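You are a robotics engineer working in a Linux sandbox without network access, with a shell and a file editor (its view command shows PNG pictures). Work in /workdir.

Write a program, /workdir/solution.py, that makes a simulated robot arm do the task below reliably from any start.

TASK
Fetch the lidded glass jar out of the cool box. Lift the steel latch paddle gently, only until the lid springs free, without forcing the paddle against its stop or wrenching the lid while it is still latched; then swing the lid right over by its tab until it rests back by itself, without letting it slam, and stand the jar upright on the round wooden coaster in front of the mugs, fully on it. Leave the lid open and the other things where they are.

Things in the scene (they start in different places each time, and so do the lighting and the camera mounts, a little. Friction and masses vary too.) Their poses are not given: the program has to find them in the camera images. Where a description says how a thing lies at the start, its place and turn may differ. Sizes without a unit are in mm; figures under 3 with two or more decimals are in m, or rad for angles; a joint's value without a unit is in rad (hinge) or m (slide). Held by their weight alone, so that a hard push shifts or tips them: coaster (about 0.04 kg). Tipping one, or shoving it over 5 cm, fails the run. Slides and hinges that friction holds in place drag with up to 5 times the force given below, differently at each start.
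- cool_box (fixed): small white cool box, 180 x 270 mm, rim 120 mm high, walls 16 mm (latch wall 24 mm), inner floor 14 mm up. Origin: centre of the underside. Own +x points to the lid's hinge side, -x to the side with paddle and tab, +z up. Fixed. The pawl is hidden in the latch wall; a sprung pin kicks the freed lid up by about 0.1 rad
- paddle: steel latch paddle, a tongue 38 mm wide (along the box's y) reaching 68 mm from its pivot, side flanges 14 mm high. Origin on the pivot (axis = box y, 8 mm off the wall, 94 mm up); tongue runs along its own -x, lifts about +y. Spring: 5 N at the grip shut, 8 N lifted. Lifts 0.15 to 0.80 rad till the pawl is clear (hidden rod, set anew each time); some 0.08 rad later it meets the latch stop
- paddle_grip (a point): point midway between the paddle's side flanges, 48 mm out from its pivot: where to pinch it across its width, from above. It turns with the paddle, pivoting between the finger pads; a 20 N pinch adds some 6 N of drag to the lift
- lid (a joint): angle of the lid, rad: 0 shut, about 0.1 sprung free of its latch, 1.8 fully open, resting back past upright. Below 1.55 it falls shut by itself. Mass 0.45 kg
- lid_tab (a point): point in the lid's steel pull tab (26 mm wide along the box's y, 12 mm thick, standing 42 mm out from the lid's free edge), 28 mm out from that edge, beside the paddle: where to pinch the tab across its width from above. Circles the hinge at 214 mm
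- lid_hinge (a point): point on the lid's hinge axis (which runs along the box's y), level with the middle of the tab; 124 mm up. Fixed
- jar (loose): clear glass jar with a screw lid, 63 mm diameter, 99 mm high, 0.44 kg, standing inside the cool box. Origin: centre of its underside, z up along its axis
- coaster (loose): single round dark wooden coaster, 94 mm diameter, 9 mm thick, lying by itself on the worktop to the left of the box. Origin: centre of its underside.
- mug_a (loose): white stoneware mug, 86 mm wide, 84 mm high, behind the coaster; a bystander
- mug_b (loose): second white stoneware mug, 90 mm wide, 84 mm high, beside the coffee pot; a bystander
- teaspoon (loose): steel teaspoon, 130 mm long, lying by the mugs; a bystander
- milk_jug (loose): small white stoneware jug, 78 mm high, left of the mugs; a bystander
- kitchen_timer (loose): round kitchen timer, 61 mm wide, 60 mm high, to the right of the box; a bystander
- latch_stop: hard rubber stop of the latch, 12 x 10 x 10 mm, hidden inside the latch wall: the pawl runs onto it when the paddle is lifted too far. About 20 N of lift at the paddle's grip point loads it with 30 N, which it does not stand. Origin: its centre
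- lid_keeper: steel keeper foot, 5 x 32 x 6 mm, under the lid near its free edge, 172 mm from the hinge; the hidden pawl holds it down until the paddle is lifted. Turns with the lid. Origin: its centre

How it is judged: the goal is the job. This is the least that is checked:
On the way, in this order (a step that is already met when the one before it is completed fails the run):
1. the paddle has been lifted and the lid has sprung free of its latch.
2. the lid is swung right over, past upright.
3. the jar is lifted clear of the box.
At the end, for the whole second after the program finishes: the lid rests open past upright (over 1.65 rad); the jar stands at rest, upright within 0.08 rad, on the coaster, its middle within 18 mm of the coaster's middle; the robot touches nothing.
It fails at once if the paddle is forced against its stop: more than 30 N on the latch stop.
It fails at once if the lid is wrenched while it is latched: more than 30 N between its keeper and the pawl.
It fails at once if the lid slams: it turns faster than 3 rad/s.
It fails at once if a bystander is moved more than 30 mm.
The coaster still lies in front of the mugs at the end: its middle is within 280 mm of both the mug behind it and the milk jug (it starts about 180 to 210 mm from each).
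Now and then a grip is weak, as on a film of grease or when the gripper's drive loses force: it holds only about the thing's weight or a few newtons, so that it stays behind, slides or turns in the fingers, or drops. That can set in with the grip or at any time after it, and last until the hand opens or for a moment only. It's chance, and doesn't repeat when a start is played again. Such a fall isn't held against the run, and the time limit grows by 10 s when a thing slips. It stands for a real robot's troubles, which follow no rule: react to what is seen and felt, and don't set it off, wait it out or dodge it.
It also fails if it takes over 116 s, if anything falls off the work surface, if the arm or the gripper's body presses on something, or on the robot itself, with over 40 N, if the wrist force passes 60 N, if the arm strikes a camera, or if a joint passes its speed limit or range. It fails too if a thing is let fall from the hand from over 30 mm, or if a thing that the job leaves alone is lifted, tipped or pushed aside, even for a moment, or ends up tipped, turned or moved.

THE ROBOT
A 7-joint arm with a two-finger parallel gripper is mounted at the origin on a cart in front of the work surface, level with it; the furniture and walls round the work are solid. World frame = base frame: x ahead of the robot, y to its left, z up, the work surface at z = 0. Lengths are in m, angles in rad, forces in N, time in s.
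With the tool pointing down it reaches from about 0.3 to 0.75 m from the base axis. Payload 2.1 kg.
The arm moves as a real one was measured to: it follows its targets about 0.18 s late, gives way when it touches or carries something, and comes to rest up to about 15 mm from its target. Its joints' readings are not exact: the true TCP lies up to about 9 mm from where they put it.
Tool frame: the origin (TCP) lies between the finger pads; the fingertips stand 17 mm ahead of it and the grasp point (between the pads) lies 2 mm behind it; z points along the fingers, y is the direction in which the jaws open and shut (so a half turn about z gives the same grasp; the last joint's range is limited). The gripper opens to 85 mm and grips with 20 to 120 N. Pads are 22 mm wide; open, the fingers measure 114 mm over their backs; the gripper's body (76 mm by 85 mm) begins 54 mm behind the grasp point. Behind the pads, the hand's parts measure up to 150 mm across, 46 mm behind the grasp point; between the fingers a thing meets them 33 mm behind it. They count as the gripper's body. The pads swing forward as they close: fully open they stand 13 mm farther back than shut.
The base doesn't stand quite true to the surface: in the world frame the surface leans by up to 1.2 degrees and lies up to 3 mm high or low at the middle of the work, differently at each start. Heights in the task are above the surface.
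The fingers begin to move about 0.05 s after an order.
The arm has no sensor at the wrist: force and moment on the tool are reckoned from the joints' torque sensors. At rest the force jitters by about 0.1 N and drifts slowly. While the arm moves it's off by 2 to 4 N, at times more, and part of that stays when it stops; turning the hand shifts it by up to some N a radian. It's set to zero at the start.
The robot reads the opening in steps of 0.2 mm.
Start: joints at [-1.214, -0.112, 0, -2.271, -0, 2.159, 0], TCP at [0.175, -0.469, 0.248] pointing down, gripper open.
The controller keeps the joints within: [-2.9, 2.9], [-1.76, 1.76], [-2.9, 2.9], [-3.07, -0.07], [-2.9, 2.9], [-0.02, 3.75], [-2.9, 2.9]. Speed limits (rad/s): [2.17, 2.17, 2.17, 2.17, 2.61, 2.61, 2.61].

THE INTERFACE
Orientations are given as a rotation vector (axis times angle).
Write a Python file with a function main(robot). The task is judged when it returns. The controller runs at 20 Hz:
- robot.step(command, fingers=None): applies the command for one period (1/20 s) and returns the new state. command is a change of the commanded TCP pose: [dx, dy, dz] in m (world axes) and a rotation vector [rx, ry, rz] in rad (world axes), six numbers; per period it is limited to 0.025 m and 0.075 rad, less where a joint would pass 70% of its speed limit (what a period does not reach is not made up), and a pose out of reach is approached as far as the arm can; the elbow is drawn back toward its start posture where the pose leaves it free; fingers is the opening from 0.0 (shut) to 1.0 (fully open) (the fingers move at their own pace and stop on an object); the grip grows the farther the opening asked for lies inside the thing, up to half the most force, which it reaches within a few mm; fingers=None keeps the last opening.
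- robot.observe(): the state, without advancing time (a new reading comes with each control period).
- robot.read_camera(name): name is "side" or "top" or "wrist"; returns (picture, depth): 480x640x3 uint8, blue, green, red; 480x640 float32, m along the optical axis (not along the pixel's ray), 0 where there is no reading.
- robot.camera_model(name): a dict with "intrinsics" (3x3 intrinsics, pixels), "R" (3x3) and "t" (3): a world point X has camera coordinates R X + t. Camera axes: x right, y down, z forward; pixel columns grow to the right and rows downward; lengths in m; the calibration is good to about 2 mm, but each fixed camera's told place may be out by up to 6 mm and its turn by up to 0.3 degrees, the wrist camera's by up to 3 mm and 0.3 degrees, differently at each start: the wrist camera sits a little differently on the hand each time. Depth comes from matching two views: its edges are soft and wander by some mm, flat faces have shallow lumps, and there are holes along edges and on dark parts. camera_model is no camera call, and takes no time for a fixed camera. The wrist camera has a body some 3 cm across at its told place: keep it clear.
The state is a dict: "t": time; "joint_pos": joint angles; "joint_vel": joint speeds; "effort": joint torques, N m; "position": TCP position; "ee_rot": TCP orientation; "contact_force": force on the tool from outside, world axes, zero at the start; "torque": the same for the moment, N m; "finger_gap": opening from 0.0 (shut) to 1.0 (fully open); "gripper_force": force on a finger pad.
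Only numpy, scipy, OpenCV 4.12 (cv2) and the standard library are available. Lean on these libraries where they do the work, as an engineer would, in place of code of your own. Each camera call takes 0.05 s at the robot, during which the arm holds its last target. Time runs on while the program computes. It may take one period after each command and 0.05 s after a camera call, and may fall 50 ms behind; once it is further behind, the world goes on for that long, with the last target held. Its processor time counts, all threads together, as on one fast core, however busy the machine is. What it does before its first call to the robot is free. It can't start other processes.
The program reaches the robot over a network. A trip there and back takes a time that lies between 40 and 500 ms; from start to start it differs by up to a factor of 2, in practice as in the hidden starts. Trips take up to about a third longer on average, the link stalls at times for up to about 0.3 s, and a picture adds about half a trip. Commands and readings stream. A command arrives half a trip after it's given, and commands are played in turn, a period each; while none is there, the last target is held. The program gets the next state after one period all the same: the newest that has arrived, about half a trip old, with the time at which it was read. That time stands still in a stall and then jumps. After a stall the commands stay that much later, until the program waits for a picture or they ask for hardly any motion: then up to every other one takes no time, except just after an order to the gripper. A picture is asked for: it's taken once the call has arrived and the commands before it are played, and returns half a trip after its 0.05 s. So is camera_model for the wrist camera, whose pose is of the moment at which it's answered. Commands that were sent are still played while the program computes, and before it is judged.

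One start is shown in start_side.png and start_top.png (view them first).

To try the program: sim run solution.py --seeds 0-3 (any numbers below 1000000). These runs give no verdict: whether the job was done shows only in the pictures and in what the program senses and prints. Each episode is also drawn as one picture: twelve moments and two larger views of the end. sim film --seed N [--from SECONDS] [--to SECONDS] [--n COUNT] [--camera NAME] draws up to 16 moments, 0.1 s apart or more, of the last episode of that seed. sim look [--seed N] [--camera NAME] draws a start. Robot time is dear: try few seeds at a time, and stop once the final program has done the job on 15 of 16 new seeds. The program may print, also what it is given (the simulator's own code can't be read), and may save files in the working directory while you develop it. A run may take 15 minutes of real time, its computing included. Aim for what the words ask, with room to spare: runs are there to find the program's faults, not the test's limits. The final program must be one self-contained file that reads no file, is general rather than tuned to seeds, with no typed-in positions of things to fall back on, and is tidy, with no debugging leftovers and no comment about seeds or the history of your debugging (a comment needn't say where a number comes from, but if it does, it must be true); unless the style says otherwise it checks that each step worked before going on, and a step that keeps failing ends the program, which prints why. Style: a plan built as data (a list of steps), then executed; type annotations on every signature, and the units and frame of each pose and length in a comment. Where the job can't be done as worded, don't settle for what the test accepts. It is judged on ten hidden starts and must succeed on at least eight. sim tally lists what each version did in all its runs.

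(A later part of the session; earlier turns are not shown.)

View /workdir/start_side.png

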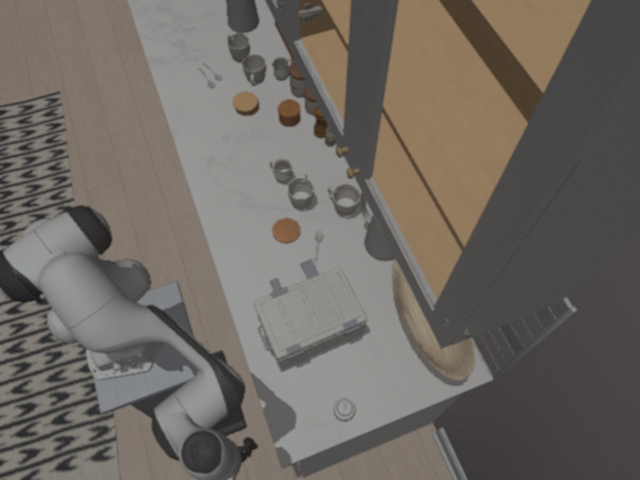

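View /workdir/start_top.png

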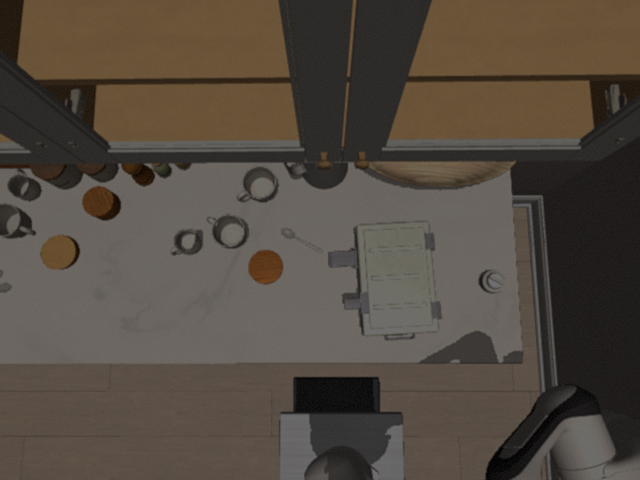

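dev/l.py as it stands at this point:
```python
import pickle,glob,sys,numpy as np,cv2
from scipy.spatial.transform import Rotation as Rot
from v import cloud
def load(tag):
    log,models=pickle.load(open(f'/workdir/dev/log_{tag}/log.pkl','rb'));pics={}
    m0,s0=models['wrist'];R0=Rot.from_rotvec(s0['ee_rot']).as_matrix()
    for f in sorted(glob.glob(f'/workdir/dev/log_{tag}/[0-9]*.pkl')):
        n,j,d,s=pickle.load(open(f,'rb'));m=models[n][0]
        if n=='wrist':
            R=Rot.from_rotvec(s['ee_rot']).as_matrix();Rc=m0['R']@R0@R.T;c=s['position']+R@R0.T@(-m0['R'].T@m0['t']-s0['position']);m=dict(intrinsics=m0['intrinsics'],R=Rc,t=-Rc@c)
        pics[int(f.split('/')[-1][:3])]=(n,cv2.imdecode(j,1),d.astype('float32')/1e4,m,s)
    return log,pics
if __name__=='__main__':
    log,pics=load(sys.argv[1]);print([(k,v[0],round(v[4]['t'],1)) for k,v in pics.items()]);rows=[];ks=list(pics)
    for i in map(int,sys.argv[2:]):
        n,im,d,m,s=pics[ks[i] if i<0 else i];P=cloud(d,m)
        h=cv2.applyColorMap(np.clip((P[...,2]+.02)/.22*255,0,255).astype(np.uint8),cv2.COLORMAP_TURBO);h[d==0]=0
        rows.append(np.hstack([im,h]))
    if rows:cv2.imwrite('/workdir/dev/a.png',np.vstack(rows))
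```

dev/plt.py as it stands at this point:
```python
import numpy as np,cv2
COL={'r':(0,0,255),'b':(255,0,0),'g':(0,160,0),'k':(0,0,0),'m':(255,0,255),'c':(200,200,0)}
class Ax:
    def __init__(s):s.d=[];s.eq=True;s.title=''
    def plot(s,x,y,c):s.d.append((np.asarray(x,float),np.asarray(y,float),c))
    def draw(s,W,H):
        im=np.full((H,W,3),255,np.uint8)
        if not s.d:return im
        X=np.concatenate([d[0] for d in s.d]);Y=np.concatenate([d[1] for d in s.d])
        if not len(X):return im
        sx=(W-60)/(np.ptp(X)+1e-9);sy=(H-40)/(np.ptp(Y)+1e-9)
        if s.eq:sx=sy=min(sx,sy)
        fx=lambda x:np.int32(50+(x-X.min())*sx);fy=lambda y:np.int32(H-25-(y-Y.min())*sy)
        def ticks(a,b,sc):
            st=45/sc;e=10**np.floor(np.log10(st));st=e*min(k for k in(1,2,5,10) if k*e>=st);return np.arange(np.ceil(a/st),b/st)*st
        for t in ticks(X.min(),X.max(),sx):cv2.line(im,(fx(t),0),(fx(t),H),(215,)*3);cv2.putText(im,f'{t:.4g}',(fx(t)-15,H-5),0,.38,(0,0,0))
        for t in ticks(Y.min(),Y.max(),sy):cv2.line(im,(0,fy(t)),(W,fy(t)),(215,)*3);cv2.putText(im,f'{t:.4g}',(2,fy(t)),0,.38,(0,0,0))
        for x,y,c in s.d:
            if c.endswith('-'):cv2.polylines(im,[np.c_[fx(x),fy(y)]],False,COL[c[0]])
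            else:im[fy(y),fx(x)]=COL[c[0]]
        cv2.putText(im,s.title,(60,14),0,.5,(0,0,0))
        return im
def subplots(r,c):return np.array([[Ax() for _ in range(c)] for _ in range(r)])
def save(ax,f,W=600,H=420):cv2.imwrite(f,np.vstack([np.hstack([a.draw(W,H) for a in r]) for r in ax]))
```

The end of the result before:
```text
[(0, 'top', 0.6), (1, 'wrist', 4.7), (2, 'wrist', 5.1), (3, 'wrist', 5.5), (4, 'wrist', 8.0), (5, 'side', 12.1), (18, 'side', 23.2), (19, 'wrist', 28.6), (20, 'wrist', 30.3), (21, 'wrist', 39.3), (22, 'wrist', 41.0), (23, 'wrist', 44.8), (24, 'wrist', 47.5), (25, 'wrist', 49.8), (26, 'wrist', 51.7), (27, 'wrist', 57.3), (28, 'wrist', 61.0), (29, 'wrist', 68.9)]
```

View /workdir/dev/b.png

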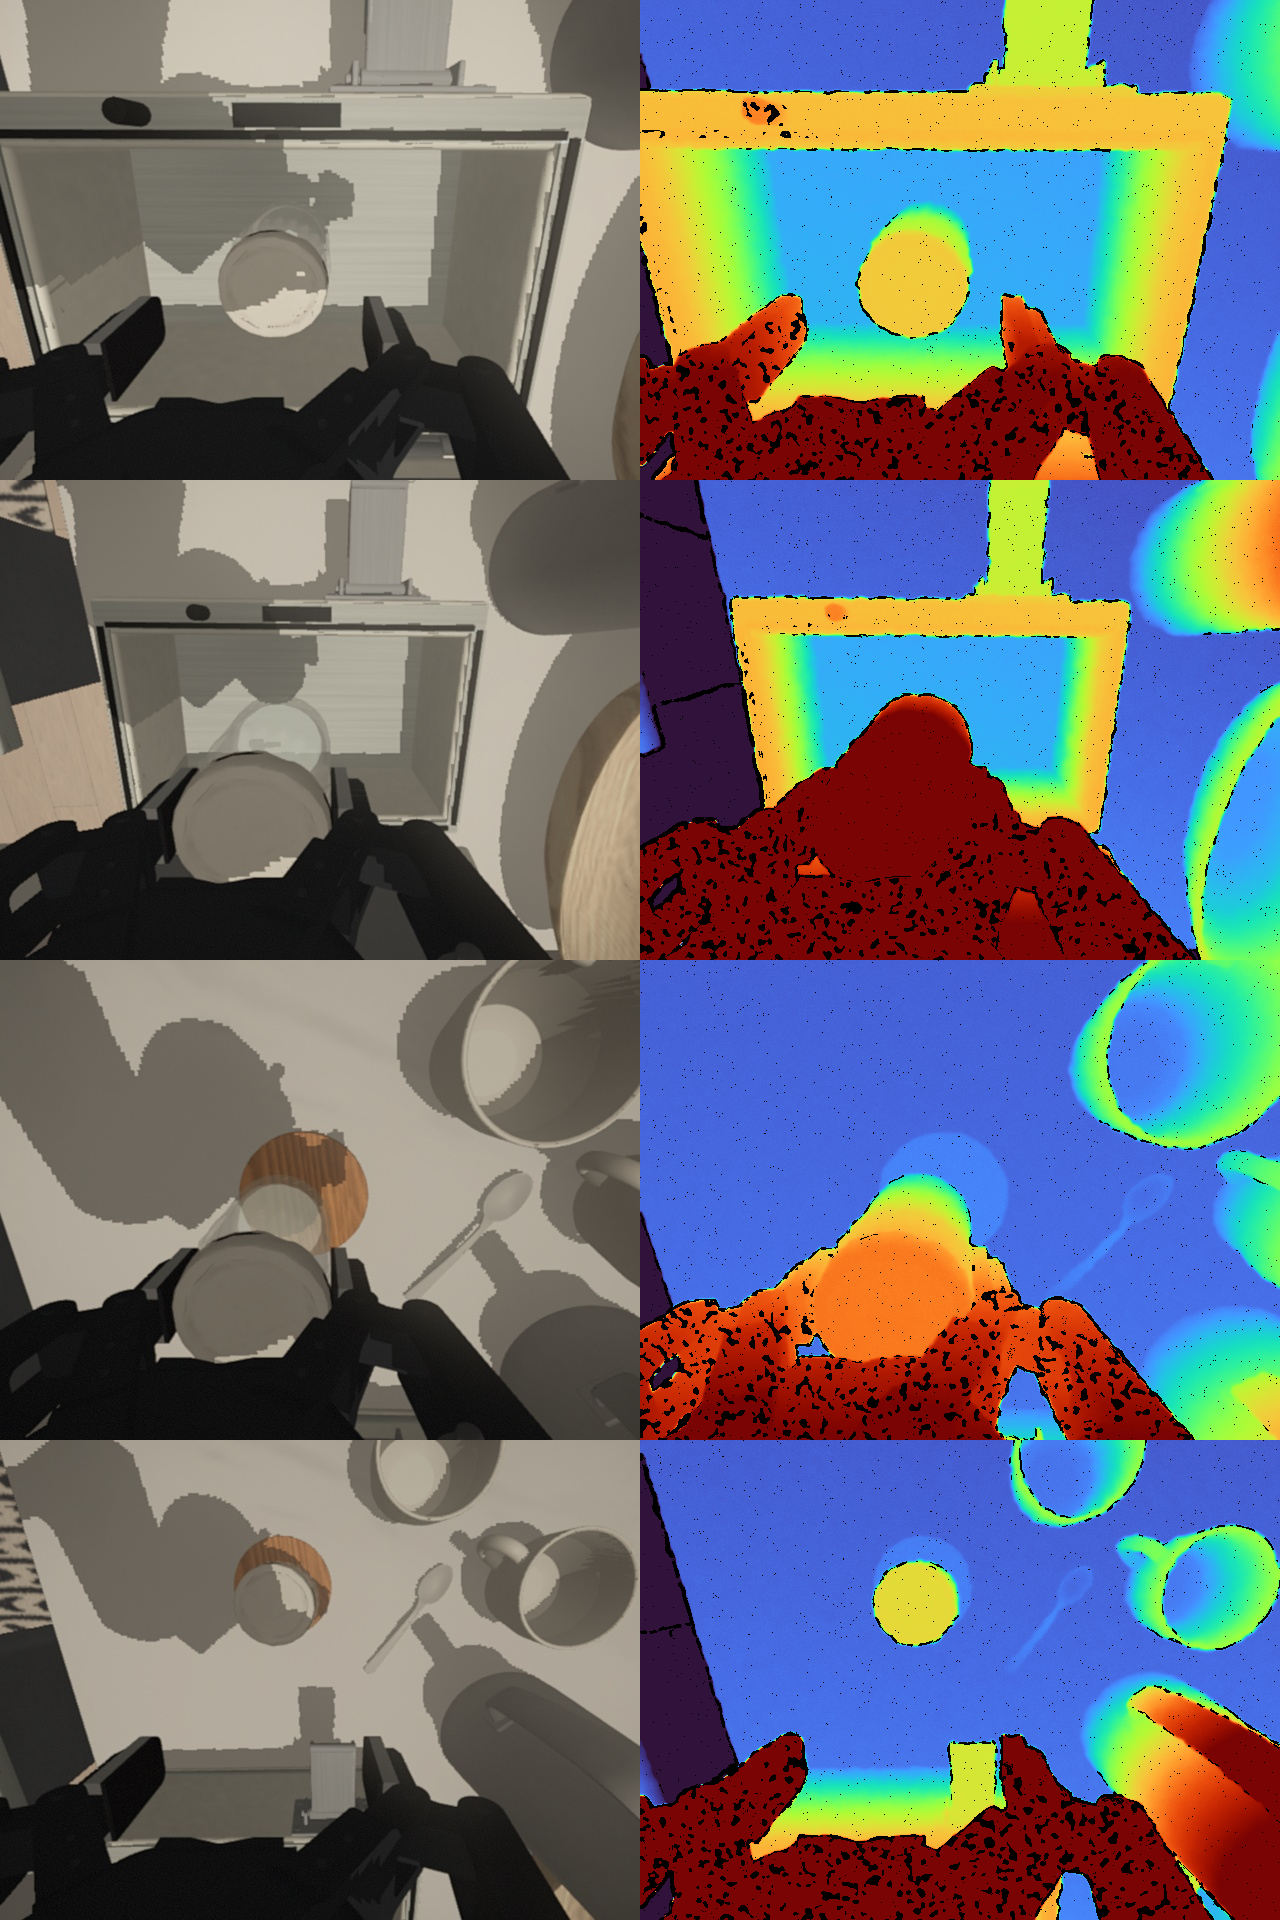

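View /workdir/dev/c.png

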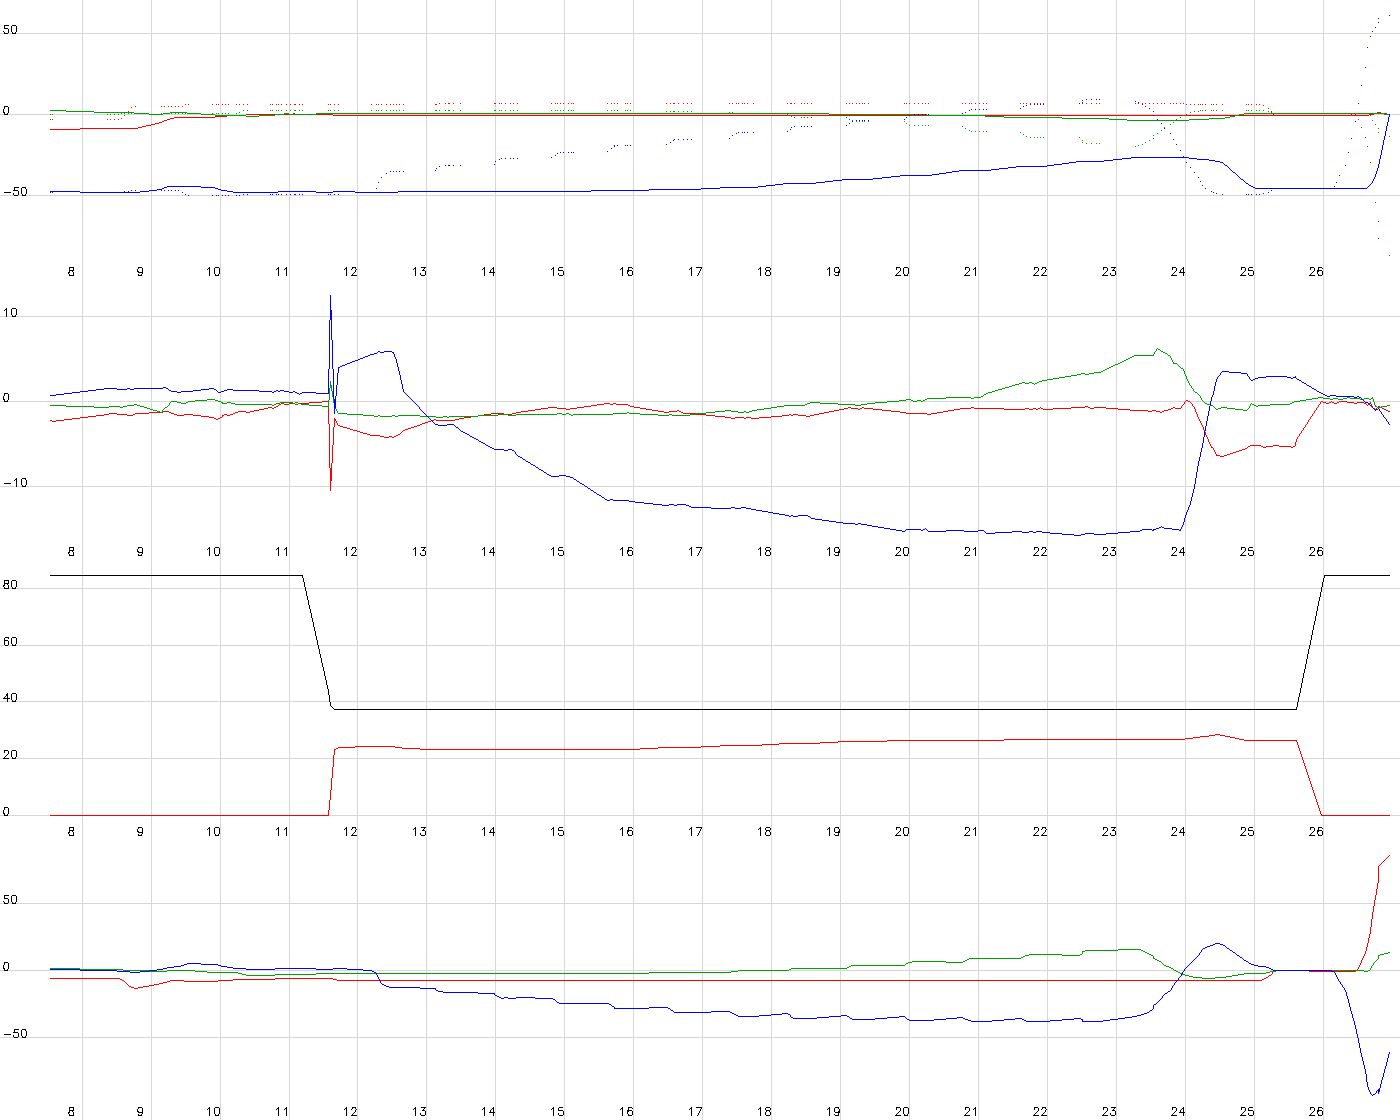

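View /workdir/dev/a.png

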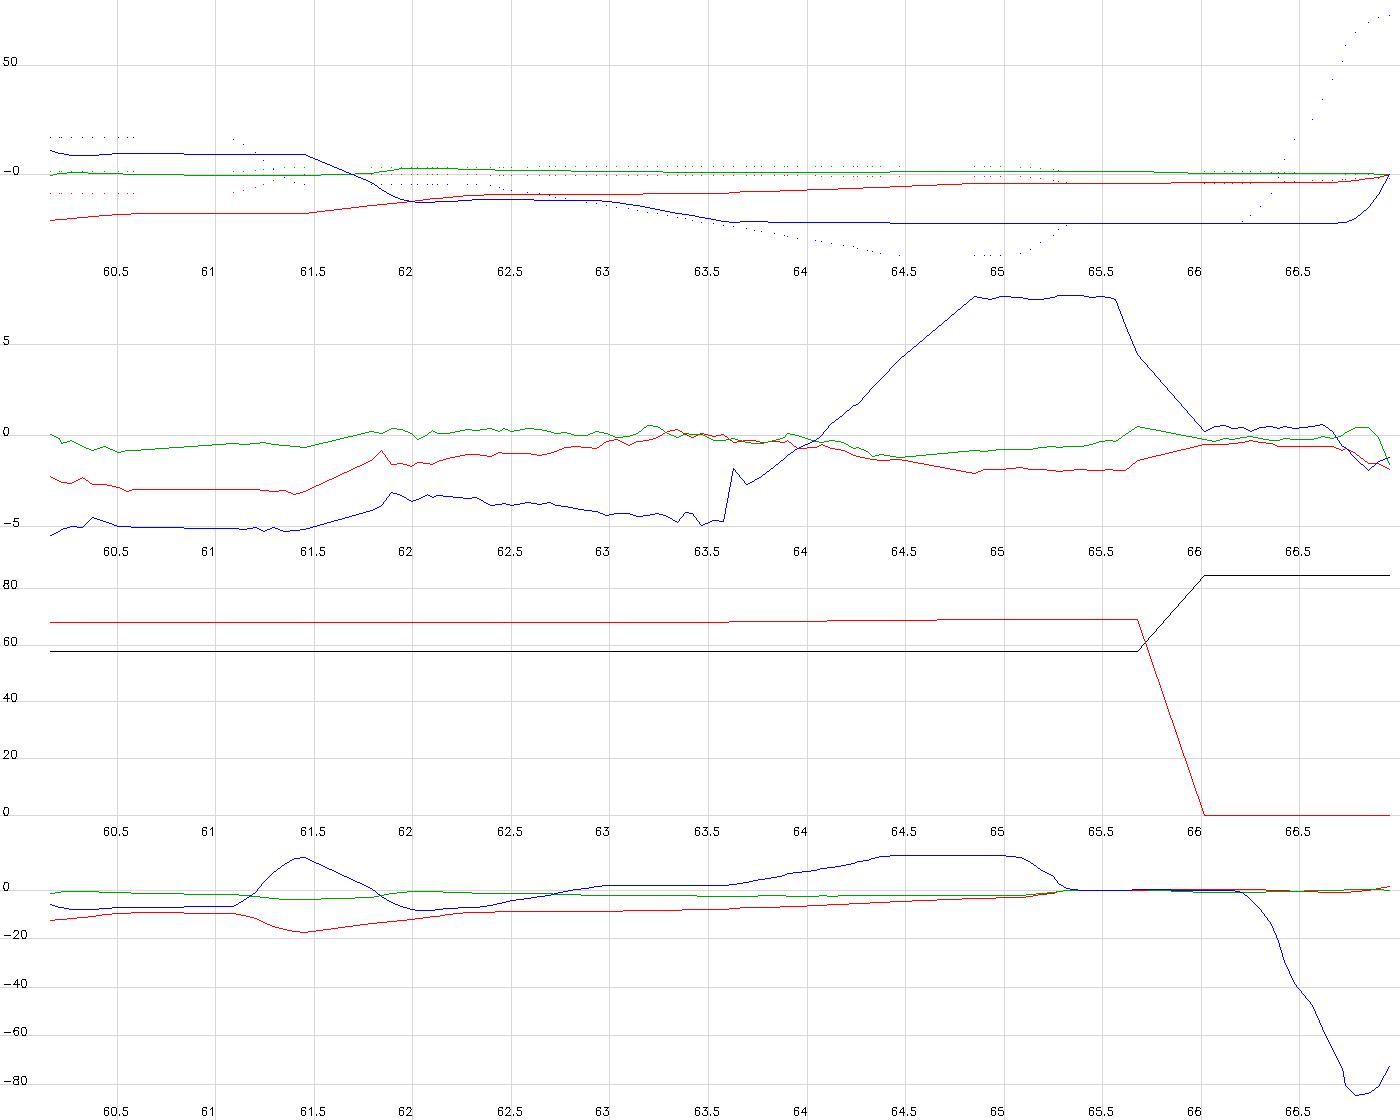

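```bash
cd /workdir/dev; cat > o3.py <<'E'
from l import *
import plt
ax=plt.subplots(2,3)
for r,tag in enumerate(sys.argv[1:]):
    log,pics=load(tag);ks=list(pics)
    for i,c in zip(ks[-4:-1],'grb'):
        n,im,d,m,s=pics[i];ok=(d>0)&(cv2.morphologyEx(d,cv2.MORPH_GRADIENT,np.ones((3,3)))<0.003+.025*d)
        T=Rot.from_rotvec(s['ee_rot']).inv().apply(cloud(d,m)[ok]-s['position'])
        T=T[(abs(T[:,0])<.05)&(abs(T[:,1])<.04)&(T[:,2]>-.04)&(T[:,2]<.125)]
        q=T[abs(T[:,1])<.008];ax[r,0].plot(q[:,0],-q[:,2],c)
        if c!='g':
            q=q[q[:,2]<0];ax[r,1].plot(q[:,0],-q[:,2],c)
            q=T[abs(T[:,2]+.023)<.004];ax[r,2].plot(q[:,1],q[:,0],c)
plt.save(ax,'a.png',600,600)
E
python3 o3.py 7881 9364
```

View /workdir/dev/a.png

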